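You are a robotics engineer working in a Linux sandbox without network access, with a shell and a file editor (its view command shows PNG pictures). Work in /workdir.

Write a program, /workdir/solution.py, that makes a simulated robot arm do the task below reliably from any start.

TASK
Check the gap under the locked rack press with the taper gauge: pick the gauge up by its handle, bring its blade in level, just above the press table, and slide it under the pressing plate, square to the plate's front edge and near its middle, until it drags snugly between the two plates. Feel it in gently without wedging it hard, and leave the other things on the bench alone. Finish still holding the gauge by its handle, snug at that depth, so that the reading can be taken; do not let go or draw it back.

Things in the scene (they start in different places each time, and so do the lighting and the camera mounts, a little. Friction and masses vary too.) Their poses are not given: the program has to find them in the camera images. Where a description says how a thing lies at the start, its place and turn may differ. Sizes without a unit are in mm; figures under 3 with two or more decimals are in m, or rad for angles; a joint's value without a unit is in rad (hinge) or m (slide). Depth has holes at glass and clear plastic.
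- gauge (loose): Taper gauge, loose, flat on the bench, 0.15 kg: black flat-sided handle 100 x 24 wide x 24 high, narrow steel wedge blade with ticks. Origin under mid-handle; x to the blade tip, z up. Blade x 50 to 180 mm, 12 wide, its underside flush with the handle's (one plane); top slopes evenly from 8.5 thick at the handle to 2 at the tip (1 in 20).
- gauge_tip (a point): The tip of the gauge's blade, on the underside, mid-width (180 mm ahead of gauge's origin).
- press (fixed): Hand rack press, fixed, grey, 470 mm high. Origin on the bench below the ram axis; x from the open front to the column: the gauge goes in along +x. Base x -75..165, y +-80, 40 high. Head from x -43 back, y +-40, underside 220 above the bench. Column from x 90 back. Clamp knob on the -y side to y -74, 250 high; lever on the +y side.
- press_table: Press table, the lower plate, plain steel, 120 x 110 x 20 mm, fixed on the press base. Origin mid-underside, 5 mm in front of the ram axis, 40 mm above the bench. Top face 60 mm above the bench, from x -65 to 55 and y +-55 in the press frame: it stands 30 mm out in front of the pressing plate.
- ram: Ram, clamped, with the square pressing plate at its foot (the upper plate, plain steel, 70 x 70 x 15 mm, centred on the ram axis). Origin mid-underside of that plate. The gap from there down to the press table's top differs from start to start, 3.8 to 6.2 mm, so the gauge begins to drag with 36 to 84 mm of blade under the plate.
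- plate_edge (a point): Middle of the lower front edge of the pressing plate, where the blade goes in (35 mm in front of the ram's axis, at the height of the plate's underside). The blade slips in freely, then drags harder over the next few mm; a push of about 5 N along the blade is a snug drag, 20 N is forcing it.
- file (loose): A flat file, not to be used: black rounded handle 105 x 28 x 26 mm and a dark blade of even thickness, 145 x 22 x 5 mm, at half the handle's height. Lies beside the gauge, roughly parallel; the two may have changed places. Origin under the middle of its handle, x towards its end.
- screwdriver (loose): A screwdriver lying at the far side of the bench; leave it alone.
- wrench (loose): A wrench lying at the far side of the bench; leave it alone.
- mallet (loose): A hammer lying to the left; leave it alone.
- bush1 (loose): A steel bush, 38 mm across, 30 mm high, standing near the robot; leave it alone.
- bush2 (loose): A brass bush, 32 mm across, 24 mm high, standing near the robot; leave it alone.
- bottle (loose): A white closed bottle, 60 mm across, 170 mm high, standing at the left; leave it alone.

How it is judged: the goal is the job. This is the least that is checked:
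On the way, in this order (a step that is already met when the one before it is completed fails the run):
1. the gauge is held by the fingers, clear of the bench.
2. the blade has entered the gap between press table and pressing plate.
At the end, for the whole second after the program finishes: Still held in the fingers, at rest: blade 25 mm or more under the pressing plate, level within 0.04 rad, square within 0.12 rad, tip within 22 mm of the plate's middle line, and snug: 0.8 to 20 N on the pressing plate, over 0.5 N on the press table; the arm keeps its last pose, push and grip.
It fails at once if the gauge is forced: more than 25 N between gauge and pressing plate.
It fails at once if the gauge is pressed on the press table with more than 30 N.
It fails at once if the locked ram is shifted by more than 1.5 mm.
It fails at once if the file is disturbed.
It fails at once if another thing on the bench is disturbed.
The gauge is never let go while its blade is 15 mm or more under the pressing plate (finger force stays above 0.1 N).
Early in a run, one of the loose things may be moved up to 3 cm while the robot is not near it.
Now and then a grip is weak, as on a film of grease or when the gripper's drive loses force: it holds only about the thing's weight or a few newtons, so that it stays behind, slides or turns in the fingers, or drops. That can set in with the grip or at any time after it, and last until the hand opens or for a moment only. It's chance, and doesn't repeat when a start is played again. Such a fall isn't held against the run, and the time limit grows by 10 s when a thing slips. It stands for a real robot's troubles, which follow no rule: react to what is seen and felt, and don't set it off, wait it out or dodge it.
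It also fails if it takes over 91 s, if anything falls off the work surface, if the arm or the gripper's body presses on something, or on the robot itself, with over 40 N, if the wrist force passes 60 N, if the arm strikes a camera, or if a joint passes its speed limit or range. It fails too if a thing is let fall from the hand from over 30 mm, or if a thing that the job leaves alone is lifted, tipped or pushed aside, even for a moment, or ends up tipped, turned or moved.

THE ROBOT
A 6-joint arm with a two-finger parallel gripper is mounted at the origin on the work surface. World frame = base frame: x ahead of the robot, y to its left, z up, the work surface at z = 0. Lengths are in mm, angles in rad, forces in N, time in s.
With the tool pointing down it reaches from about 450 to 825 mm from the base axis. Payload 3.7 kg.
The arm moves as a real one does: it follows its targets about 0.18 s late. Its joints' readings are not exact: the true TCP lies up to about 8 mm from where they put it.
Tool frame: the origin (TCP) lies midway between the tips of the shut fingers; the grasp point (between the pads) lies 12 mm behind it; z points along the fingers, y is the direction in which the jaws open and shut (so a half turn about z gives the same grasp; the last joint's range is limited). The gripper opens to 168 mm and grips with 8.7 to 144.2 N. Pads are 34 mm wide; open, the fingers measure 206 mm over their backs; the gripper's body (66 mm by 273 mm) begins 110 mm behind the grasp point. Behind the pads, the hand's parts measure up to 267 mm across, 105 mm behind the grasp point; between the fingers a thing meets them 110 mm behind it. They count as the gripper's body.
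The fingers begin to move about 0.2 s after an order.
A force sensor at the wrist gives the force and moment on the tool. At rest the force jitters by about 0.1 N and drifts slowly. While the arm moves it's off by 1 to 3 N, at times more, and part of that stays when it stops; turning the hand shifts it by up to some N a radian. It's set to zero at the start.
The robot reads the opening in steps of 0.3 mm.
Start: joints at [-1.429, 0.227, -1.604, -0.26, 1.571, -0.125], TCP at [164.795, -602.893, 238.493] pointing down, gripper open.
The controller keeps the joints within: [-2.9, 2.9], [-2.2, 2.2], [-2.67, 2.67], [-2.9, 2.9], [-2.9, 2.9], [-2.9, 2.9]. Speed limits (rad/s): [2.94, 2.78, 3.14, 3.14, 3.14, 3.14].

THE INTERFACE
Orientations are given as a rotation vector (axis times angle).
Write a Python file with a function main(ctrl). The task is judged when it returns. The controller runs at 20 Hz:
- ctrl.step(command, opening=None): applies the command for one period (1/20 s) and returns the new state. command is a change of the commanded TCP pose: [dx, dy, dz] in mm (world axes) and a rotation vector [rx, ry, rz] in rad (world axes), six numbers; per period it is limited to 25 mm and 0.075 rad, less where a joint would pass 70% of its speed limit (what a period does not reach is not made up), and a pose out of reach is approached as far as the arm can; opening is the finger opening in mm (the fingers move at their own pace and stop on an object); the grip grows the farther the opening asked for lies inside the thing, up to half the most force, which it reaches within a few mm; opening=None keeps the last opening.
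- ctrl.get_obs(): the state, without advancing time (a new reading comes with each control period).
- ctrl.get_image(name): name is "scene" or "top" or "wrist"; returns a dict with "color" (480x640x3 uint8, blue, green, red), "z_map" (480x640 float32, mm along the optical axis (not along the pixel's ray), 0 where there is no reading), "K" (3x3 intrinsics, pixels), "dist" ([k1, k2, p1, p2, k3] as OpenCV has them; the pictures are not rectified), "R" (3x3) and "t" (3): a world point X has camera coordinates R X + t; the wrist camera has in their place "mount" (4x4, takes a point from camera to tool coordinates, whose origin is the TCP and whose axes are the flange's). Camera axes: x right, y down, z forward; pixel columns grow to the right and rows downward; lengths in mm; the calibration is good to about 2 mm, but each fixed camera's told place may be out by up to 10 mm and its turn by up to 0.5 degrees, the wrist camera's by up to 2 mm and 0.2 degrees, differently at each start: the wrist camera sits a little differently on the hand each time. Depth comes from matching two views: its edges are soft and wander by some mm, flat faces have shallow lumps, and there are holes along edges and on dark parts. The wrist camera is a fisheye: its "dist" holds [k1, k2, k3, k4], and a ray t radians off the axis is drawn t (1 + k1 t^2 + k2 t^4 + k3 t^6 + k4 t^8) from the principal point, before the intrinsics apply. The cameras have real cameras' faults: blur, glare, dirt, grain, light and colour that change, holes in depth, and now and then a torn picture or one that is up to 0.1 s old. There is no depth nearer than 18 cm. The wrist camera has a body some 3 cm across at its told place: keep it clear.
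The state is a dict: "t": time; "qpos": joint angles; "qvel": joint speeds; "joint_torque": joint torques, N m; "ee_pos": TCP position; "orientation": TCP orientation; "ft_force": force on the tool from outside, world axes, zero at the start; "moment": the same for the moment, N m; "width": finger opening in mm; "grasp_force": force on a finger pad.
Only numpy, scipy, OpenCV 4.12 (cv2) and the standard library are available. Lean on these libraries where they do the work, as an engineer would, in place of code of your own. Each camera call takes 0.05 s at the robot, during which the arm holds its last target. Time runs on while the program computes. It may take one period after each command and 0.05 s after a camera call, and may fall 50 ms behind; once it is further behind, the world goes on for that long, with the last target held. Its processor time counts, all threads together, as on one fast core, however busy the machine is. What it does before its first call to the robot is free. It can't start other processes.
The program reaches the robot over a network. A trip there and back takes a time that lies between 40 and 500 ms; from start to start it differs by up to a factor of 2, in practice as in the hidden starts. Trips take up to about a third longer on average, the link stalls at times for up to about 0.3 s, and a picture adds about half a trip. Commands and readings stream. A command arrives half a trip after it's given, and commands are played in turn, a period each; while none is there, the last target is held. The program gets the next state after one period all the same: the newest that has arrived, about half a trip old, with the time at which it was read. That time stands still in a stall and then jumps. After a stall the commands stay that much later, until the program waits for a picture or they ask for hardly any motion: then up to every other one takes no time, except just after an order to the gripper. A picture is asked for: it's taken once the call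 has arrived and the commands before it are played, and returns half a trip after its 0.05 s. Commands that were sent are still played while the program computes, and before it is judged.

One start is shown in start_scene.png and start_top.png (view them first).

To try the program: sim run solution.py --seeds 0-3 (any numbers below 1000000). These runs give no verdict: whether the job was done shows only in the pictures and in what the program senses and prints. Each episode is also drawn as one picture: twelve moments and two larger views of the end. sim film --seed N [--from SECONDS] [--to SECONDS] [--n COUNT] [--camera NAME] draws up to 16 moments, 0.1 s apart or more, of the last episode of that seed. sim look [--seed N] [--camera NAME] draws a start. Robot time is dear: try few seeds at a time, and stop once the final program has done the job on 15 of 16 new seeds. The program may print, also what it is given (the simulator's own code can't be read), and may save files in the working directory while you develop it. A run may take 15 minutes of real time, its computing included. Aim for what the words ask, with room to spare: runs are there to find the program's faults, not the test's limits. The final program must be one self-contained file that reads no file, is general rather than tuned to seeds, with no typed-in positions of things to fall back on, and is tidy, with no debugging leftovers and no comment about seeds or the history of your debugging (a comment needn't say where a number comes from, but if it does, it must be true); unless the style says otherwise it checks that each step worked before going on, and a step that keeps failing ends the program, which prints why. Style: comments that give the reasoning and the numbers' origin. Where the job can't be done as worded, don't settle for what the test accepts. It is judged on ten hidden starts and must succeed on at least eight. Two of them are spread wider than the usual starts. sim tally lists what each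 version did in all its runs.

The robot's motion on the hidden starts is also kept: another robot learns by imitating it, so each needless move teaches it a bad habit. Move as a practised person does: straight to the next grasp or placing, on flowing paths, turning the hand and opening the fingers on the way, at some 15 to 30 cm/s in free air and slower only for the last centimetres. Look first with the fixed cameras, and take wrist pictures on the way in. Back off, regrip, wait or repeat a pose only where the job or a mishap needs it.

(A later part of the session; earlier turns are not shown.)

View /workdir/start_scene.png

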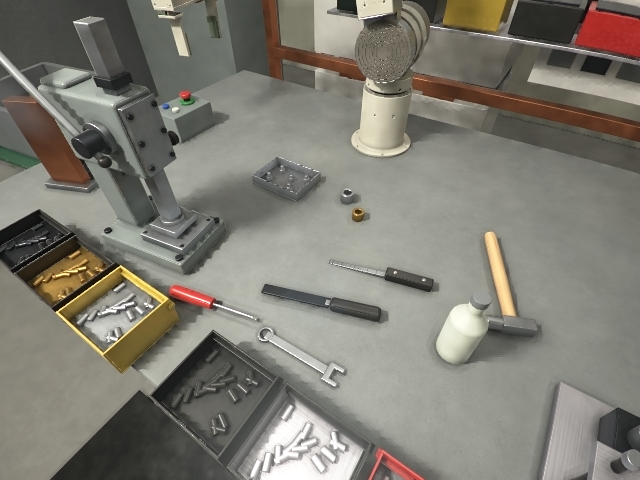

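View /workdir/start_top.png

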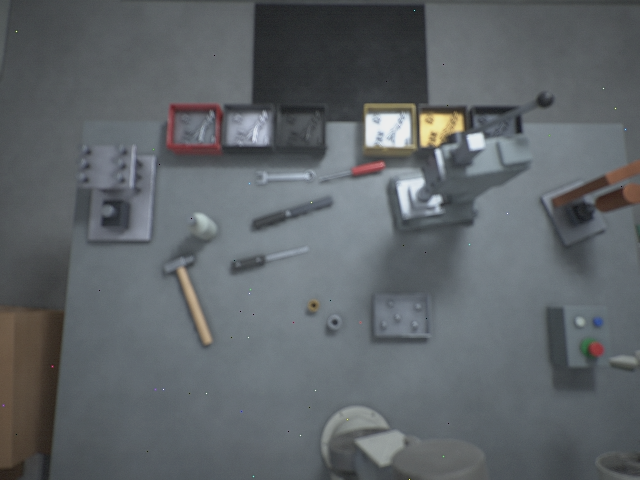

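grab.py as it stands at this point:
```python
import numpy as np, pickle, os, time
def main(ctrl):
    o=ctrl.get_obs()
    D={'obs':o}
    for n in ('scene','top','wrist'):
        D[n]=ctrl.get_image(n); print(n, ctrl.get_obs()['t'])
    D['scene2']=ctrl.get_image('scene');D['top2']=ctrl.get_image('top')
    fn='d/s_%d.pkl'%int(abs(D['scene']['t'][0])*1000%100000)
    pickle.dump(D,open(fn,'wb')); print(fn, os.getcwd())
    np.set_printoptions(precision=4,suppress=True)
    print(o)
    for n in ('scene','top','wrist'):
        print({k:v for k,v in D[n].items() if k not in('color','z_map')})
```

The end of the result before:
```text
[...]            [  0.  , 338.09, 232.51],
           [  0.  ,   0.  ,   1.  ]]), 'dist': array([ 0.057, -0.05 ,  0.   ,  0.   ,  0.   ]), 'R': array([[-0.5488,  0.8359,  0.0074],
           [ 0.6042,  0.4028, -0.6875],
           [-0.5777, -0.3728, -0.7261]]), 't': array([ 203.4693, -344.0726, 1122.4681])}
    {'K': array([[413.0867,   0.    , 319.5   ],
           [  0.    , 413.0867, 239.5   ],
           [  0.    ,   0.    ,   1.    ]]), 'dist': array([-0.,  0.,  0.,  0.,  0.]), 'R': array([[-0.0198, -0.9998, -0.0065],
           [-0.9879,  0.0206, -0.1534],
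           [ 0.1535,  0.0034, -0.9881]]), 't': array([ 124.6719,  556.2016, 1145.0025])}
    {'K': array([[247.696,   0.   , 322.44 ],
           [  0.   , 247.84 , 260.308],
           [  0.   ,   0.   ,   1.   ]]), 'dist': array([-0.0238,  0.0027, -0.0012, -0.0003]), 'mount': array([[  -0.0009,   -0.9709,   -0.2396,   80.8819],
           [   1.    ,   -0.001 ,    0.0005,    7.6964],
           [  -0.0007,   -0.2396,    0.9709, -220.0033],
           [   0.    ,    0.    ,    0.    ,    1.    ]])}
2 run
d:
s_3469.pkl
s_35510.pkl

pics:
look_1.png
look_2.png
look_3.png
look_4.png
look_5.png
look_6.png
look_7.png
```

```bash
cd /workdir; mv d/s_35510.pkl d/s0.pkl; mv d/s_3469.pkl d/s1.pkl; cat > grab.py <<'E'
import numpy as np, pickle, os, time
def main(ctrl):
    D={'obs':ctrl.get_obs()}
    for n in ('scene','top'):
        D[n]=ctrl.get_image(n)
    fn='d/s_%d.pkl'%int(abs(D['scene']['t'][0])*1000%100000)
    pickle.dump(D,open(fn,'wb')); print(fn, ctrl.get_obs()['t'])
E
sim run grab.py --seeds 2-13 > log; python3 - <<'E'
import re,os
t=open('log').read()
for s,f,tt in re.findall(r'seed (\d+):.*?(d/s_\d+.pkl) (\S+)',t,re.S):
    os.rename(f,f'd/s{s}.pkl');print(s,tt)
E
cat > util.py <<'E'
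import numpy as np, cv2, pickle
from scipy.spatial.transform import Rotation as Rot
np.set_printoptions(precision=3,suppress=True,linewidth=160)
def load(s): return pickle.load(open(f'd/s{s}.pkl','rb'))
def cloud(im):
    u,v=np.meshgrid(np.arange(640.),np.arange(480.))
    n=cv2.undistortPoints(np.stack([u,v],-1).reshape(-1,1,2),im['K'],im['dist']).reshape(480,640,2)
    z=im['z_map']; P=np.dstack([n*z[...,None],z])
    return (P-im['t'])@im['R'], z>0
def hmap(im,res=2):
    P,ok=cloud(im); p=P[ok]; c=im['color'][ok]
    H=np.full((int(700/res),int(1000/res)),np.nan); C=np.zeros(H.shape+(3,),np.uint8)
    i=((900-p[:,0])/res).astype(int); j=((450-p[:,1])/res).astype(int)
    m=(i>=0)&(i<H.shape[0])&(j>=0)&(j<H.shape[1]); o=np.argsort(p[m,2])
    H[i[m][o],j[m][o]]=p[m,2][o]; C[i[m][o],j[m][o]]=c[m][o]
    return H,C
def cm(H,lo,hi):
    o=cv2.applyColorMap(np.clip(np.nan_to_num((H-lo)/(hi-lo))*255,0,255).astype(np.uint8),cv2.COLORMAP_TURBO); o[np.isnan(H)]=0; return o
E
python3 - <<'E'
from util import *
rows=[]
for s in (0,3,5):
    D=load(s); r=[]
    for n in ('scene','top'):
        P,ok=cloud(D[n]); h=P[...,2].copy(); h[~ok]=np.nan
        r+=[cm(h,-20,80)]
    rows.append(np.hstack(r+[D['top']['color']]))
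cv2.imwrite('m.png',np.vstack(rows))
cv2.imwrite('m2.png',np.vstack([np.hstack([load(s)['top']['color'][60:380,130:610] for s in range(r*4+2,r*4+6)]) for r in range(3)]))
E
```

View /workdir/m.png

View /workdir/m2.png

```text
2 0.7
3 1.2583
4 0.7333
5 1.0417
6 0.95
7 1.175
8 1.275
9 1.1833
10 0.6833
11 0.8417
12 0.9417
13 0.8083
```

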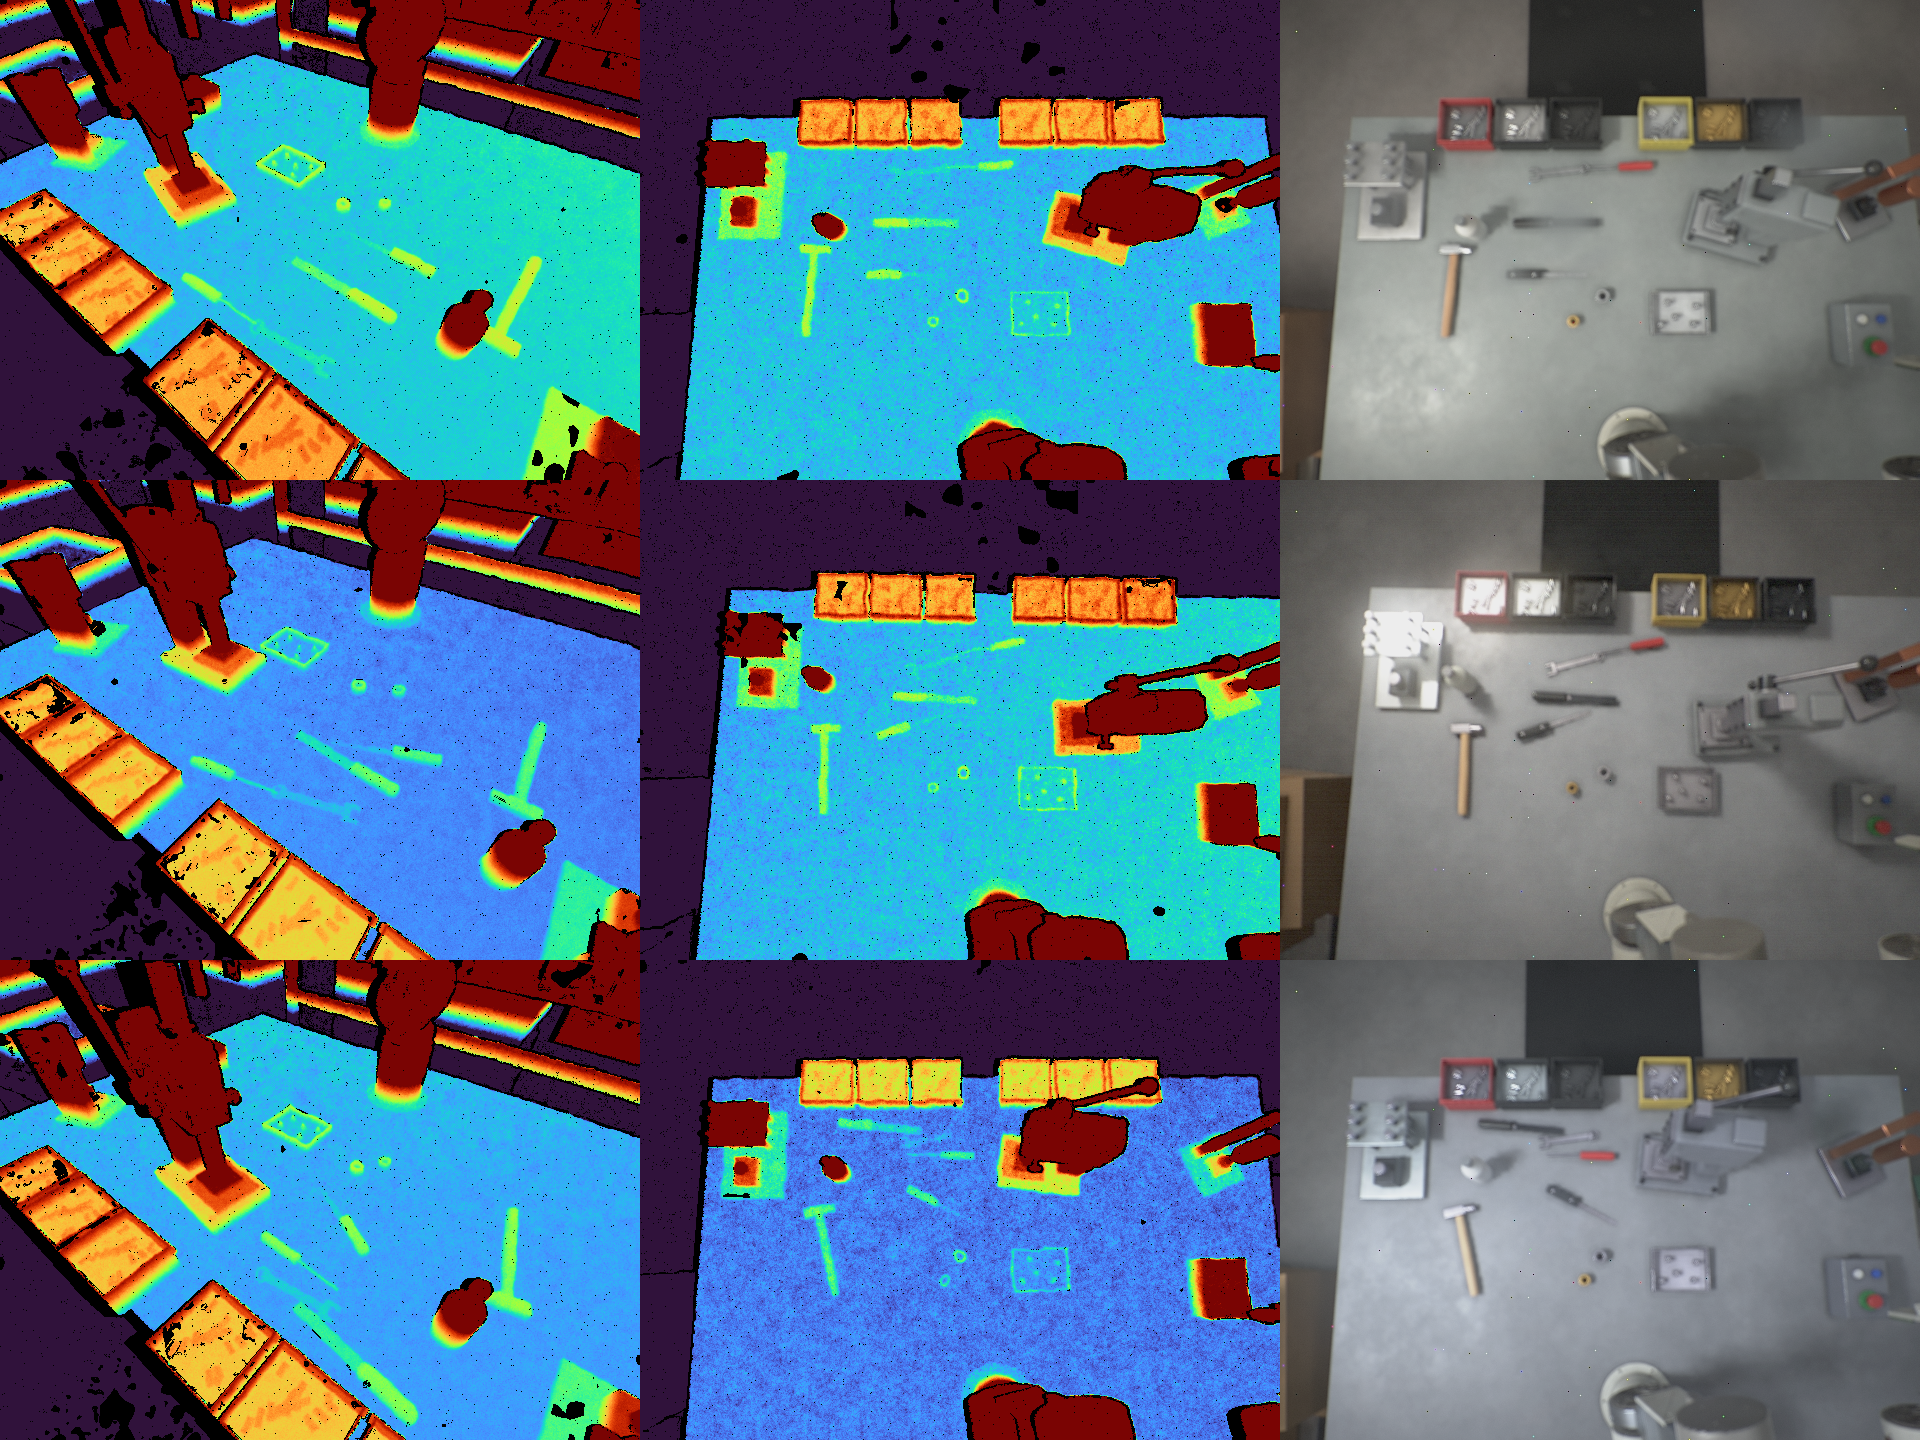

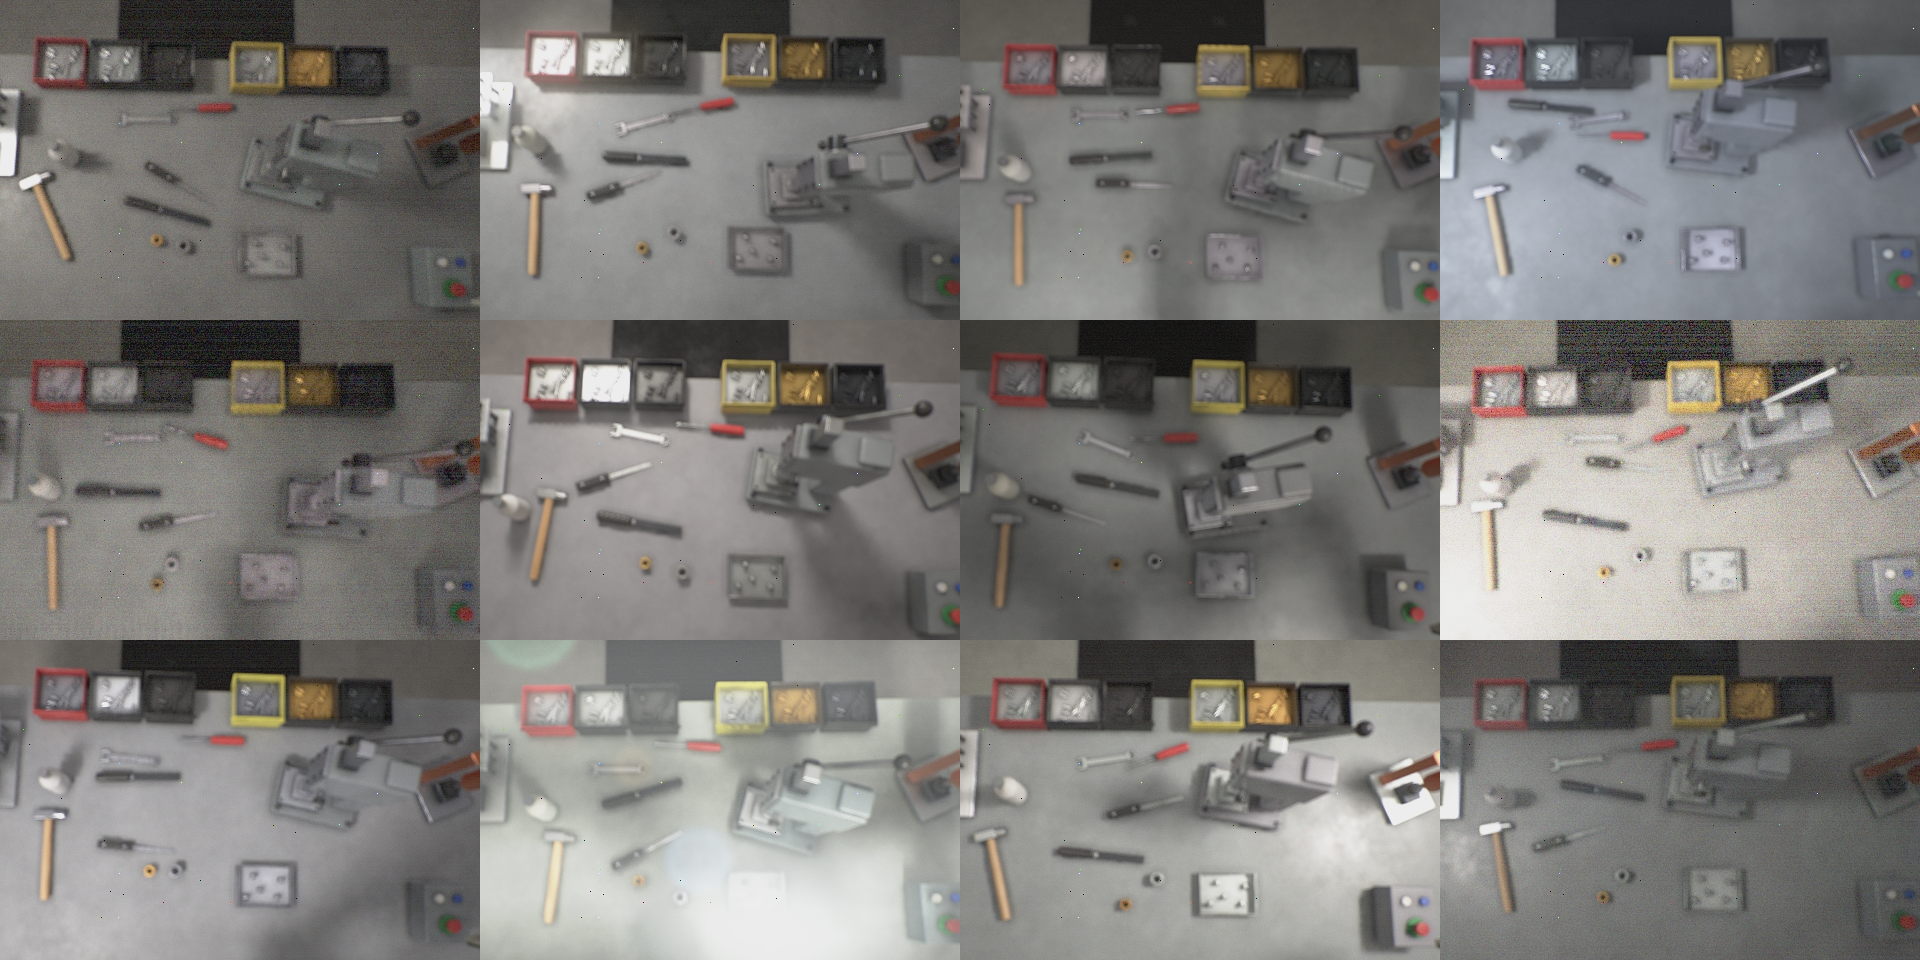

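```bash
cd /workdir; cat > p1.py <<'E'
from util import *
import time
from scipy.optimize import least_squares
def level(P,ok,cam):
    p=P[::6,::6][ok[::6,::6]]; p=p[(abs(p[:,2])<30)&(p[:,0]>250)&(p[:,0]<850)&(abs(p[:,1])<450)]
    A=np.c_[p[:,:2],np.ones(len(p))]; c=np.array([0,0,np.median(p[:,2])])
    for tol in (10,5,3,3):
        m=abs(A@c-p[:,2])<tol; c=np.linalg.lstsq(A[m],p[m,2],rcond=None)[0]
    R=Rot.from_rotvec([-c[1],c[0],0]).as_matrix()
    Q=(P-cam)@R.T+cam; z0=np.median(((p[m]-cam)@R.T+cam)[:,2]); Q[...,2]-=z0
    return Q,c,z0
def get(s,n):
    im=load(s)[n]; P,ok=cloud(im); Q,c,z0=level(P,ok,-im['R'].T@im['t']); return Q,ok,im
BOX=np.array([[-75,165,-80,80,0,40],[-65,55,-55,55,40,60],[-35,35,-35,35,65,80]],float)
def sdf(q,B):
    c=(B[:,0::2]+B[:,1::2])/2;h=(B[:,1::2]-B[:,0::2])/2
    d=abs(q[:,None]-c)-h
    return (np.linalg.norm(np.maximum(d,0),axis=2)+np.minimum(d.max(2),0)).min(1)
def loc(p,x):
    c,s=np.cos(x[2]),np.sin(x[2]); d=p-[x[0],x[1],0]
    return np.c_[c*d[:,0]+s*d[:,1],-s*d[:,0]+c*d[:,1],d[:,2]]
if __name__=='__main__':
  from scipy import ndimage as ni
  allp=[]
  for s in range(14):
    out=[]
    for n in ('top','scene'):
        Q,ok,im=get(s,n); p=Q[ok]
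        if n=='top':
            m=(abs(p[:,2]-60)<4)&(p[:,0]>450)&(p[:,0]<780)&(p[:,1]<0)&(p[:,1]>-400)
            x0=np.r_[np.median(p[m,:2],0)+[10,-20],-np.pi/2]
        x=x0
        for it in range(3):
            q=loc(p,x); m=(q[:,0]>-110)&(q[:,0]<85)&(abs(q[:,1])<105)&(q[:,2]>30)&(q[:,2]<84)
            pp=p[m]
            r=least_squares(lambda x:sdf(loc(pp,x),BOX),x,loss='soft_l1',f_scale=2,x_scale=[1,1,.01]); x=r.x
        x0=x; out+=[x,round(np.median(abs(r.fun)),2)]
        q=loc(p,x); allp.append(q[(q[:,0]>-150)&(q[:,0]<300)&(abs(q[:,1])<150)&(q[:,2]>30)])
    print(s,*out, -im['R'].T@im['t'])
  q=np.vstack(allp)
  def pl(a,b,ra,rb):
    H=np.histogram2d(b,a,[np.arange(*rb),np.arange(*ra)])[0][::-1]
    I=cv2.cvtColor((255-np.clip(np.log1p(H)*110,0,255)).astype(np.uint8),8); I=cv2.resize(I,None,fx=2,fy=2)
    for v in range(-300,700,50):
        cv2.line(I,((v-ra[0])*2,0),((v-ra[0])*2,2000),(0,0,255) if v==0 else (255,200,150),1); cv2.line(I,(0,(rb[1]-1-v)*2),(2000,(rb[1]-1-v)*2),(255,200,150),1)
    return I
  cv2.imwrite('m.png',np.hstack([pl(q[:,0],q[:,2],(-150,300),(0,600)),pl(q[:,1],q[:,2],(-150,150),(0,600))]))
E
python3 p1.py; sim film --seed 0 --camera foo
```

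View /workdir/m.png

```text
0 [ 615.797 -239.354   -1.868] 1.89 [ 606.612 -242.768   -1.871] 1.18 [963.484 407.245 619.191]
1 [ 642.825 -153.546   -1.268] 1.97 [ 646.078 -161.294   -1.305] 0.96 [968.008 387.    576.986]
2 [ 604.262 -147.847   -1.801] 1.84 [ 595.689 -144.678   -1.819] 1.11 [981.51  416.625 600.995]
3 [ 535.539 -228.119   -1.516] 1.93 [ 533.09  -222.026   -1.513] 1.11 [982.036 402.088 602.559]
4 [ 568.946 -199.791   -1.842] 1.93 [ 571.527 -197.7     -1.815] 1.15 [979.18  425.958 605.624]
5 [664.328 -96.994  -1.716] 1.95 [671.531 -94.259  -1.692] 1.07 [971.724 397.569 603.401]
6 [ 556.419 -247.409   -1.619] 1.77 [ 563.334 -251.596   -1.643] 1.2 [966.088 404.815 611.164]
7 [ 630.95  -188.11    -1.722] 1.83 [ 633.865 -183.488   -1.732] 1.13 [956.662 393.367 577.639]
8 [547.548 -85.976  -1.384] 1.86 [548.457 -77.37   -1.403] 1.15 [999.092 408.855 577.154]
9 [ 669.245 -173.918   -1.39 ] 1.92 [ 655.169 -179.617   -1.406] 1.09 [968.582 416.446 590.011]
10 [ 642.316 -245.589   -1.761] 1.8 [ 635.196 -231.997   -1.792] 1.13 [966.587 415.778 602.238]
11 [ 585.615 -159.571   -1.861] 2.05 [ 587.351 -163.273   -1.84 ] 1.16 [957.491 424.735 601.176]
12 [ 643.324 -140.601   -1.782] 1.9 [ 642.944 -133.248   -1.769] 1.18 [969.259 416.314 610.98 ]
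13 [658.702 -76.9    -1.695] 2.05 [647.95  -78.411  -1.718] 1.08 [985.735 411.435 606.413]
refused: cameras: scene, top, wrist
```

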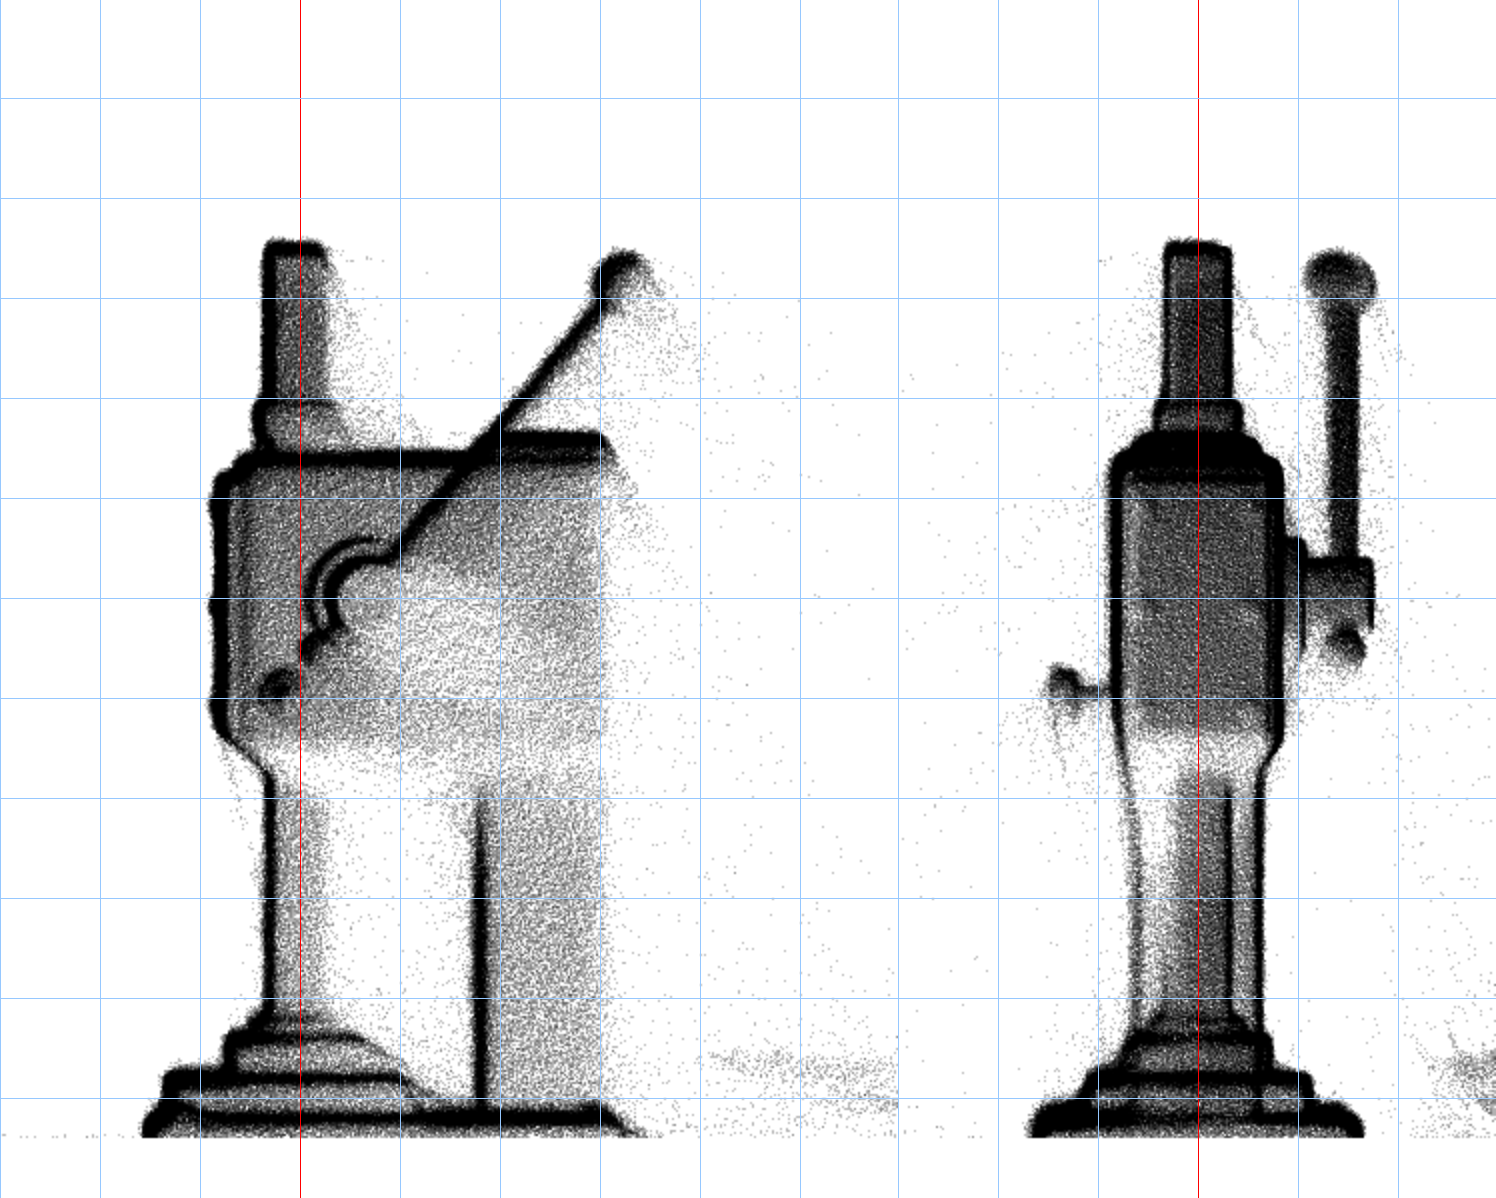

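```bash
cd /workdir; cat > p2.py <<'E'
from p1 import *
def cands(Q,ok,col):
    h=Q[...,2]; r=np.hypot(Q[...,0],Q[...,1]); ok=ok&(r>300)&(r<900)&(Q[...,0]>150)&(h>-15)
    m=(ok&(h>18.5)).astype(np.uint8); m=cv2.morphologyEx(m,cv2.MORPH_CLOSE,np.ones((3,3)))
    n,L,st,_=cv2.connectedComponentsWithStats(m); P=Q[ok]; C=col[ok].astype(float); out=[]
    for i in range(1,n):
        if st[i,4]<50 or st[i,4]>6000: continue
        p=Q[(L==i)&ok]
        top=np.percentile(p[:,2],80)
        if top>36: continue
        c=p[:,:2].mean(0); w,v=np.linalg.eigh(np.cov(p[:,:2].T)); ln,wd=np.sqrt(12*w[::-1])
        if ln<50 or ln>160: continue
        x=np.r_[c,np.arctan2(*(v[::-1,1]*-np.sign(v[1,1])))]
        q=loc(P,x); 
        f=lambda a,b,w0,w1:(q[:,0]>a)&(q[:,0]<b)&(abs(q[:,1])>=w0)&(abs(q[:,1])<w1)
        g=lambda m,k=50: np.percentile(q[m,2],k) if m.any() else np.nan
        cc=np.median(C[f(-40,40,0,8)],0)/np.median(C[f(-60,60,25,50)],0)
        out.append((x,np.array([ln,wd,top,g(f(62,120,0,5)),g(f(-120,-62,0,5)),g(f(62,150,0,12),80)]).round(1),cc))
    return out
for s in range(14):
    for n in ('top','scene'):
        Q,ok,im=get(s,n)
        for c in cands(Q,ok,im['color']): print(s,n[:3],*c)
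E
python3 p2.py
```

```text
0 top [791.334 -15.463  -1.509] [95.6 20.7 25.7 -1.2  2.3  1.9] [0.546 0.547 1.248]
0 top [609.289 636.612  -0.713] [71.6 43.  22.  -0.3  1.3  2. ] [1.19  1.19  1.234]
0 top [622.776 281.912  -1.564] [119.8  23.9  27.5  15.2  -0.2  17.2] [0.693 0.692 0.698]
0 top [473.931 308.553  -1.585] [92.9 21.9 25.4  4.2  0.   5. ] [0.691 0.679 0.688]
0 sce [ 625.124 -627.312   -2.43 ] [105.3  39.1  20.4  -0.8   6.1   3.4] [0.617 0.584 0.602]
0 sce [467.932 305.778  -1.585] [98.2 25.  24.7  5.4  0.4  5.8] [0.367 0.374 0.397]
0 sce [786.129 -14.944  -1.527] [97.  18.9 25.3 -0.3  3.5  1. ] [0.351 0.373 1.17 ]
0 sce [617.132 288.627  -1.588] [103.3  25.   26.5  14.8  -0.   15.3] [0.412 0.394 0.408]
0 sce [608.79  632.456  -0.701] [89.1 52.4 21.2 -0.1 -0.2  1.1] [1.275 1.22  1.244]
1 top [756.673 -26.533  -1.499] [89.8 22.3 26.9 -0.   4.1  2.8] [0.682 0.692 1.459]
1 top [ 624.912 -618.125   -2.549] [135.   53.2  24.2  -1.4  21.6   2.2] [0.907 0.933 0.923]
1 top [663.978 215.061  -1.547] [94.8 22.1 25.1  3.3  0.6  4.9] [0.596 0.6   0.594]
1 top [600.755 642.408  -0.796] [91.6 46.7 21.7  1.3  0.7  3.4] [0.981 1.013 0.967]
1 top [480.246 319.324  -1.475] [98.2 23.5 26.3 15.6  0.9 17.2] [0.6   0.613 0.605]
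1 sce [ 628.742 -623.103   -2.01 ] [57.3 22.3 20.6  nan -1.9  nan] [1.182 1.129 1.085]
1 sce [489.15  315.859  -1.427] [98.4 24.6 25.7 11.5  0.1 15.7] [0.483 0.48  0.461]
1 sce [766.013 -28.215  -1.526] [96.6 18.5 24.9  0.5  2.9  1.5] [0.45  0.49  1.378]
1 sce [673.365 210.939  -1.492] [96.2 21.8 24.6  5.2 -0.2  6. ] [0.485 0.5   0.494]
1 sce [607.394 635.212  -0.686] [88.1 49.7 21.2 -0.3  0.2  0.8] [1.433 1.393 1.401]
2 top [793.309  19.844  -1.542] [99.  22.8 27.2  1.1  7.   2.7] [0.57  0.559 1.228]
2 top [ 605.93  -634.373   -2.766] [73.  36.1 20.4 -0.1  nan  3.1] [0.969 0.993 0.971]
2 top [587.825 647.528  -1.877] [55.1 29.2 22.  24.2  nan 26.4] [1.705 1.669 1.623]
2 top [590.482 181.378  -2.077] [97.2 19.5 26.2  4.4  1.8  5.4] [0.573 0.567 0.569]
2 top [494.822 232.346  -1.827] [96.3 21.6 28.2 18.  -0.5 18.3] [0.513 0.508 0.524]
2 sce [ 633.777 -615.537   -2.521] [137.1  45.1  34.8   4.   16.8  12.5] [0.651 0.637 0.663]
2 sce [492.752 237.562  -1.829] [99.2 24.  26.4 14.4  0.9 16.1] [0.392 0.4   0.407]
2 sce [587.733 185.671  -2.068] [97.  21.2 24.5  4.8 -0.5  5.2] [0.461 0.472 0.474]
2 sce [787.819  28.404  -1.483] [95.1 20.2 25.7 -0.4  4.6  0.9] [0.464 0.468 1.327]
2 sce [603.898 637.785  -0.653] [85.4 51.2 20.9 -0.3  0.2  1. ] [1.118 1.109 1.093]
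3 top [780.012 -15.426  -1.318] [90.  18.3 25.6 -2.   0.6  1.3] [0.479 0.479 1.121]
3 top [603.521 638.266  -0.906] [87.3 50.7 21.9 19.3 -2.9 40.3] [1.407 1.406 1.398]
3 top [612.886 270.698  -1.577] [100.   20.3  26.2  14.4  -0.6  15.8] [0.509 0.522 0.525]
3 top [512.242 315.189  -1.211] [92.1 21.4 25.6  4.5 -0.7  4.8] [0.552 0.561 0.571]
3 top [ 359.492 -211.199   -3.12 ] [111.1   7.1  25.1   0.3  19.8   3.9] [0.777 0.777 0.795]
3 sce [ 610.502 -623.026   -2.166] [69.1 26.7 19.4  0.6  0.5  3.1] [0.504 0.519 0.542]
3 sce [513.164 325.974  -1.206] [97.7 21.7 23.9  4.7 -0.   6.1] [0.335 0.346 0.364]
3 sce [782.818  -4.15   -1.363] [95.  19.1 25.7  0.1  1.7  1.6] [0.351 0.366 1.24 ]
3 sce [617.247 279.807  -1.575] [100.   24.1  26.   13.5  -0.5  15. ] [0.368 0.385 0.398]
3 sce [603.041 640.157  -0.678] [84.8 49.2 20.9 -0.1 -0.8  0.9] [0.797 0.81  0.807]
4 top [792.742  14.712  -1.465] [90.1 18.4 25.1 -0.3  4.6  1.6] [0.682 0.688 1.321]
4 top [601.84  639.947  -0.858] [82.9 48.2 22.3  0.1 -0.3  3. ] [1.153 1.158 1.21 ]
4 top [631.779 304.75   -1.506] [102.8  22.8  26.4  16.2   0.7  17.4] [0.532 0.539 0.563]
4 top [ 602.541 -637.757   -2.598] [ 80.8  53.1  23.   -1.  132.4   2. ] [0.906 0.884 0.943]
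4 top [560.813 227.003  -1.607] [95.4 22.3 24.7  5.2 -2.1  5.7] [0.54  0.543 0.567]
4 top [ 323.817 -206.161   -0.083] [89.3 13.  22.3  1.7 -2.2  3.7] [0.891 0.854 0.885]
4 sce [ 632.392 -617.62    -2.499] [113.   43.1  20.7   2.5  11.    4.2] [0.67  0.636 0.673]
4 sce [564.294 226.904  -1.57 ] [101.   22.9  24.7   4.1  -0.6   5.4] [0.677 0.685 0.71 ]
4 sce [798.768  23.348  -1.457] [93.8 20.3 25.3  0.3  3.8  1.5] [0.44  0.459 1.336]
4 sce [635.988 307.995  -1.487] [97.5 25.6 26.1 14.6  0.3 15.3] [0.47  0.473 0.491]
4 sce [604.102 638.381  -0.668] [87.5 49.6 21.3 -0.3 -0.2  1. ] [1.154 1.144 1.215]
5 top [787.676 387.466  -1.585] [77.9 25.6 25.4 12.5  nan 15.8] [0.582 0.596 0.597]
5 top [690.605 101.362  -1.612] [90.8 17.3 23.8 -0.1  5.8 50.1] [0.574 0.586 1.272]
5 top [ 611.343 -628.662   -2.546] [126.7  53.6  21.7  -2.2  15.4   0.3] [0.786 0.756 0.774]
5 top [605.503 638.083  -0.726] [93.9 49.8 22.9  0.4  0.8  2.7] [1.245 1.301 1.307]
5 top [571.083 205.264  -2.056] [93.7 20.7 25.3  5.9 -1.7  5.4] [0.6   0.591 0.582]
5 sce [ 650.968 -606.481   -2.465] [65.4 19.5 19.9 15.9  0.5 16.5] [0.494 0.473 0.504]
5 sce [581.762 208.241  -2.087] [99.2 22.2 25.1  6.1  0.2  5.9] [0.396 0.408 0.427]
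5 sce [700.916 107.157  -1.585] [96.  18.4 24.8 -0.2  3.3 42.5] [0.323 0.351 1.142]
5 sce [605.873 637.094  -0.747] [85.3 47.8 21.2  0.7  0.4  1.5] [1.555 1.466 1.433]
5 sce [792.255 389.064  -1.556] [68.7 22.8 26.1  3.   nan 15.6] [0.414 0.424 0.435]
6 top [745.469  36.088  -1.911] [91.6 19.9 27.1 -0.5  5.7  2.2] [0.617 0.627 1.295]
6 top [595.992 643.743  -0.668] [85.  51.9 22.5 -1.8  0.   1.6] [1.067 1.048 1.056]
6 top [588.428 374.365  -1.572] [120.   23.8  26.6  15.2  53.2  16.3] [0.535 0.542 0.564]
6 top [495.494 197.713  -1.336] [91.7 22.1 26.1  5.4 -0.2  6.4] [0.6   0.586 0.592]
6 sce [ 624.96  -624.443   -2.49 ] [101.   37.1  20.4  -0.9  10.1   1.3] [0.858 0.826 0.881]
6 sce [506.493 192.633  -1.371] [93.6 23.4 24.6  3.2  0.5  5.3] [0.631 0.6   0.606]
6 sce [758.229  37.381  -1.848] [97.7 21.2 25.8 -0.2  9.8  0.8] [0.503 0.519 1.322]
6 sce [599.791 380.02   -1.574] [101.4  23.8  26.2  14.6 109.5  16. ] [0.585 0.577 0.581]
6 sce [603.489 639.188  -0.716] [86.6 49.8 21.   0.2  0.1  1. ] [1.397 1.381 1.391]
7 top [771.788 -44.774  -1.614] [96.3 19.9 24.9 -0.4  0.7  2.8] [0.477 0.478 1.133]
7 top [ 619.771 -623.435   -2.517] [127.8  51.5  24.7   1.5  13.1   3.1] [0.845 0.866 0.861]
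7 top [598.028 645.312  -0.805] [99.7 48.4 24.1 -1.9 -0.2  1.8] [0.929 0.944 0.932]
7 top [602.867 348.295  -1.204] [94.7 20.8 24.2  4.9 13.6  5.8] [0.554 0.56  0.564]
7 top [496.457 280.446  -1.693] [97.  21.6 26.  15.7  1.1 17.3] [0.539 0.558 0.563]
7 sce [ 609.206 -639.692   -2.101] [62.8 47.3 31.9  nan  0.8  4.7] [0.789 0.79  0.783]
7 sce [510.207 284.327  -1.761] [97.3 25.3 26.6 15.   0.8 15.5] [0.412 0.407 0.397]
7 sce [782.85  -37.925  -1.657] [99.3 20.3 25.2  0.4  8.6  1.4] [0.356 0.39  1.397]
7 sce [614.674 353.219  -1.216] [97.1 23.4 24.3  5.4  8.   6.3] [0.418 0.426 0.432]
7 sce [603.622 639.063  -0.7  ] [84.1 48.9 21.   0.   0.2  1.1] [0.983 1.    0.975]
8 top [755.581  -6.513  -1.545] [96.9 21.3 26.2 -2.4  7.6  1.4] [0.602 0.598 1.284]
8 top [607.799 634.709  -0.728] [88.8 50.5 21.6  0.5 -1.1  2.5] [1.42  1.472 1.461]
8 top [614.217 248.776  -1.73 ] [98.1 24.5 27.4 14.5 -0.4 15.4] [0.496 0.504 0.513]
8 top [ 599.669 -638.401   -0.113] [52.1 45.5 20.   nan  0.7  nan] [0.986 0.963 0.968]
8 top [547.316 386.666  -1.843] [89.9 22.3 25.4  4.5 92.1  5.3] [0.543 0.546 0.557]
8 top [ 376.382 -213.735   -3.124] [80.6  6.4 23.7  1.8  0.8  4.2] [0.906 0.874 0.865]
8 sce [ 666.777 -590.354   -2.302] [60.6 19.7 19.8 18.8 -0.3 27.8] [0.803 0.781 0.8  ]
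8 sce [763.513   5.809  -1.5  ] [97.7 19.2 25.5  0.6  3.2  1.6] [0.478 0.494 1.253]
8 sce [624.314 260.808  -1.76 ] [102.4  24.6  25.9  14.4   0.2  15.3] [0.481 0.496 0.512]
8 sce [553.429 396.518  -1.856] [97.3 22.2 24.2  5.   1.5  6. ] [0.415 0.422 0.446]
8 sce [608.21  637.5    -0.731] [79.7 45.3 21.  -0.4 -0.6  0.9] [1.329 1.365 1.359]
9 top [774.419 -20.856  -1.267] [97.1 18.5 26.  -1.7  6.   0.9] [0.579 0.559 1.087]
9 top [ 631.345 -617.771   -2.371] [117.3  39.9  22.7   2.3  -0.8   5.2] [0.929 0.919 0.911]
9 top [691.217 183.266  -1.757] [96.2 22.  26.3  3.9  1.2  6.5] [0.547 0.546 0.564]
9 top [608.825 637.623  -0.738] [72.7 42.7 22.2 -1.  -1.1  2.1] [1.099 1.078 1.068]
9 top [530.797 290.474  -1.765] [143.2  21.3  26.3  14.6   0.1  16.7] [0.614 0.605 0.605]
9 sce [523.207 310.264  -1.773] [98.8 23.7 26.8 14.4  0.4 15.6] [0.401 0.409 0.418]
9 sce [764.8   -20.38   -1.235] [97.6 19.1 24.9  0.1  2.1  1.4] [0.364 0.389 1.068]
9 sce [681.449 183.838  -1.712] [97.4 21.4 24.9  5.9 -0.   6.3] [0.401 0.413 0.414]
9 sce [606.847 624.879  -0.174] [91.2 34.9 21.2  nan  0.3  0.3] [1.308 1.192 1.149]
10 top [791.701 -22.782  -1.589] [94.9 21.7 25.7 -1.1  5.   1.8] [0.536 0.551 1.226]
10 top [669.887 310.318  -1.579] [107.6  24.7  27.   15.1   1.1  16.7] [0.555 0.574 0.586]
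10 top [609.706 631.579  -0.776] [95.4 49.7 23.3  0.4 -0.2  3.1] [0.945 0.938 0.945]
10 top [468.933 301.477  -1.631] [96.2 19.6 26.8  5.1  0.5  5.4] [0.549 0.561 0.557]
10 sce [463.973 315.982  -1.641] [96.4 23.6 24.5  5.6 -0.6  5.8] [0.426 0.443 0.455]
10 sce [790.615  -9.235  -1.564] [95.8 19.5 24.9  0.2  7.1  0.8] [0.341 0.366 1.169]
10 sce [669.15  330.964  -1.542] [98.1 23.8 26.  15.1 -0.6 15.7] [0.422 0.434 0.443]
10 sce [603.187 641.149  -0.726] [85.8 46.4 21.3 -0.7 -0.3  0.9] [1.378 1.342 1.342]
11 top [792.967  10.194  -1.64 ] [92.7 18.4 25.8 -2.1  5.   1.1] [0.723 0.701 1.115]
11 top [628.742 266.481  -1.278] [105.8  24.3  27.4  14.5  -0.2  17.8] [0.695 0.674 0.684]
11 top [597.733 642.381  -0.726] [90.4 52.3 22.9  0.6  1.5  3.1] [1.017 1.    1.023]
11 top [ 604.362 -638.294   -2.329] [70.8 49.1 22.6 -1.6 -0.3  2. ] [0.989 0.971 0.989]
11 top [448.539 243.981  -1.096] [95.1 18.4 24.8  5.8 -0.5  6.6] [0.759 0.739 0.747]
11 sce [456.44  238.218  -1.116] [97.5 22.8 24.8  5.4 -0.4  5.1] [0.598 0.593 0.614]
11 sce [797.667  12.39   -1.615] [98.7 20.1 25.7  0.   8.8  1.1] [0.421 0.422 1.084]
11 sce [633.31  267.949  -1.287] [98.3 23.4 26.1 14.8  0.1 15.7] [0.458 0.455 0.47 ]
11 sce [605.492 634.266  -0.636] [89.8 54.  21.2 -0.1 -0.5  1. ] [1.126 1.099 1.13 ]
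12 top [768.574  26.668  -1.206] [92.8 17.5 26.5  0.8  3.2  4.1] [0.561 0.549 1.201]
12 top [604.466 634.972  -0.507] [84.3 48.9 21.2 -4.  -0.3 -0.5] [1.358 1.379 1.4  ]
12 top [ 609.572 -633.884   -2.539] [94.6 53.5 25.2  0.7 37.8  2. ] [1.506 1.463 1.454]
12 top [585.528 164.031  -1.284] [92.4 21.4 25.8  3.8  0.   4.5] [0.54  0.535 0.559]
12 top [464.262 294.531  -1.659] [114.7  23.3  28.3  13.7  -0.5  15.3] [0.51  0.509 0.525]
12 sce [ 615.316 -628.895   -2.038] [64.7 53.3 29.   nan -0.6  9.2] [1.709 1.746 1.721]
12 sce [470.119 311.659  -1.656] [99.3 24.2 26.6 12.8 -0.8 16. ] [0.455 0.459 0.468]
12 sce [589.911 176.602  -1.309] [95.4 22.7 24.4  4.6 -0.   5.7] [0.496 0.484 0.484]
12 sce [774.399  33.404  -1.192] [95.2 19.5 25.4  0.3  4.7  1.6] [0.5   0.502 0.99 ]
12 sce [602.005 641.302  -0.704] [86.3 47.9 21.1  0.4  0.3  1.2] [1.298 1.31  1.344]
13 top [784.644  18.049  -1.467] [90.1 20.2 26.4 -2.   7.3  0.3] [0.594 0.587 1.25 ]
13 top [ 662.719 -595.031   -2.28 ] [68.6 24.2 20.7 20.6 -0.8 23.3] [0.844 0.885 0.923]
13 top [658.577 256.517  -1.74 ] [113.5  21.3  24.8  15.3   0.5  16.3] [0.648 0.627 0.616]
13 top [601.474 641.524  -0.649] [82.4 49.3 22.4 -0.9  0.6  2.3] [1.601 1.58  1.591]
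13 top [ 603.085 -635.994   -0.296] [56.5 50.9 22.5  nan -0.6  nan] [0.926 0.94  0.939]
13 top [491.553 348.469  -1.309] [95.4 22.2 25.4  4.2 -0.2  5.6] [0.759 0.756 0.772]
13 sce [ 624.271 -625.078   -2.574] [147.9  52.8  33.4   9.8 127.2  11.3] [0.695 0.683 0.691]
13 sce [485.968 344.607  -1.269] [92.8 23.5 24.6  3.2  0.1  4.8] [0.316 0.32  0.332]
13 sce [780.374  18.874  -1.444] [100.6  18.9  24.9  -0.4   4.3   0.9] [0.423 0.427 1.319]
13 sce [655.809 264.596  -1.755] [100.3  23.5  26.   15.3  -0.1  15.6] [0.374 0.374 0.398]
13 sce [599.598 641.283  -0.652] [87.9 51.5 21.5 -0.  -0.1  0.9] [1.312 1.294 1.309]
```

```bash
cd /workdir; python3 - <<'E'
from p1 import *
for s,g in ((7,[602.867,348.295,-1.204]),(8,[547.316,386.666,-1.843]),(13,[491.553,348.469,-1.309])):
    Q,ok,im=get(s,'top'); q=loc(Q[ok],g)
    m=(q[:,2]>160)&(q[:,2]<176)&(np.hypot(q[:,0],q[:,1])<300); print(s,'bottle cap',np.median(q[m],0))
E
cat > wrap.py <<'E'

# ---- development recorder (appended to the solution for trials only)
import pickle as _pk
_main = main
class _Rec:
    def __init__(s,c): s.c=c; s.steps=[]; s.ims=[]
    def get_obs(s): return s.c.get_obs()
    def step(s,cmd,opening=None):
        o=s.c.step(cmd,opening); s.steps.append((np.array(cmd),opening,o)); return o
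    def get_image(s,n):
        im=s.c.get_image(n); s.ims.append((n,len(s.steps),s.c.get_obs(),im)); return im
def main(ctrl):
    r=_Rec(ctrl)
    try: _main(r)
    finally:
        print('END t=%.1f'%ctrl.get_obs()['t'])
        for _ in range(20): r.step(np.zeros(6))
        fn='d/r_%d.pkl'%int(abs(r.ims[0][3]['t'][0])*1000%100000)
        _pk.dump((r.steps,r.ims),open(fn,'wb')); print(fn)
E
cat > go.sh <<'E'
#!/bin/bash
cat $1 ${3:-wrap.py} > trial.py; sim run trial.py --seeds $2 > log; cat log
python3 - <<'P'
import re,os
for b in re.split(r'(?=^seed \d+:)',open('log').read(),flags=re.M):
    s=re.match(r'seed (\d+)',b); f=re.search(r'd/r_\d+.pkl',b)
    if s and f: os.rename(f[0],f'd/r{s[1]}.pkl')
P
E
chmod +x go.sh
cat > ex.py <<'E'
import numpy as np
from scipy.spatial.transform import Rotation as Rot
def hand(yaw,tilt): return Rot.from_euler('z',yaw)*Rot.from_euler('y',-tilt)*Rot.from_euler('x',np.pi)
def main(ctrl):
    ctrl.get_image('scene')
    o=ctrl.get_obs(); S=dict(p=o['ee_pos'].copy(),R=Rot.from_rotvec(o['orientation']))
    def move(p,R,T,via=None,op=None):
        p0,R0=S['p'],S['R']; p=np.array(p,float); via=(p0+p)/2 if via is None else np.array(via); w=(R*R0.inv()).as_rotvec(); n=int(T*20)
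        for i in range(1,n+1):
            u=i/n; s=u*u*(3-2*u)
            q=(1-s)**2*p0+2*s*(1-s)*via+s*s*p; Q=Rot.from_rotvec(w*s)*R0
            ctrl.step(np.r_[q-S['p'],(Q*S['R'].inv()).as_rotvec()],op); S['p'],S['R']=q,Q
    def wait(n,op=None):
        for _ in range(n): o=ctrl.step(np.zeros(6),op)
        return o
    g=np.array([471,307,0.]); gy=-1.585; P=np.array([611,-241,0.]); py=-1.87; tilt=0.26
    u=np.array([np.cos(gy),np.sin(gy),0]); v=np.array([np.cos(py),np.sin(py),0]); Z=np.array([0,0,1.])
    move(g+15*u+75*Z,hand(gy,tilt),4.5,via=[390,-250,370],op=60); o=wait(5); ctrl.get_image('wrist')
    print(S['p'],ctrl.get_obs()['ee_pos'])
    wait(5); ctrl.get_image('wrist'); ctrl.get_image('scene')
    move(g+15*u+40*Z,hand(gy,tilt),.7); wait(5); ctrl.get_image('wrist')
    move(P-260*v+90*Z,hand(py,tilt),2,via=g+140*Z); wait(5); ctrl.get_image('wrist');ctrl.get_image('scene')
    print(S['p'],ctrl.get_obs()['ee_pos'])
E
./go.sh ex.py 0
```

```text
7 bottle cap [-223.989   -9.684  167.593]
8 bottle cap [-116.616   10.901  168.232]
13 bottle cap [-88.259 159.16  168.341]
seed 0: ran (14.39 s)
  peaks (forces smoothed over 0.04 s; joint_speed as a share of its limit): {'wrist_N': 2.4, 'joint_speed': 0.32}
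  printed:
    [470.78695207 292.00151306  75.        ] [471.25260237 291.18697528  76.77983255]
    [687.63743178   7.44859438  90.        ] [687.68751672   7.44255764  90.96605639]
    END t=11.8
    d/r_35510.pkl
seed 0 drawn, picture: /workdir/pics/film_15_0.png
1 run
```

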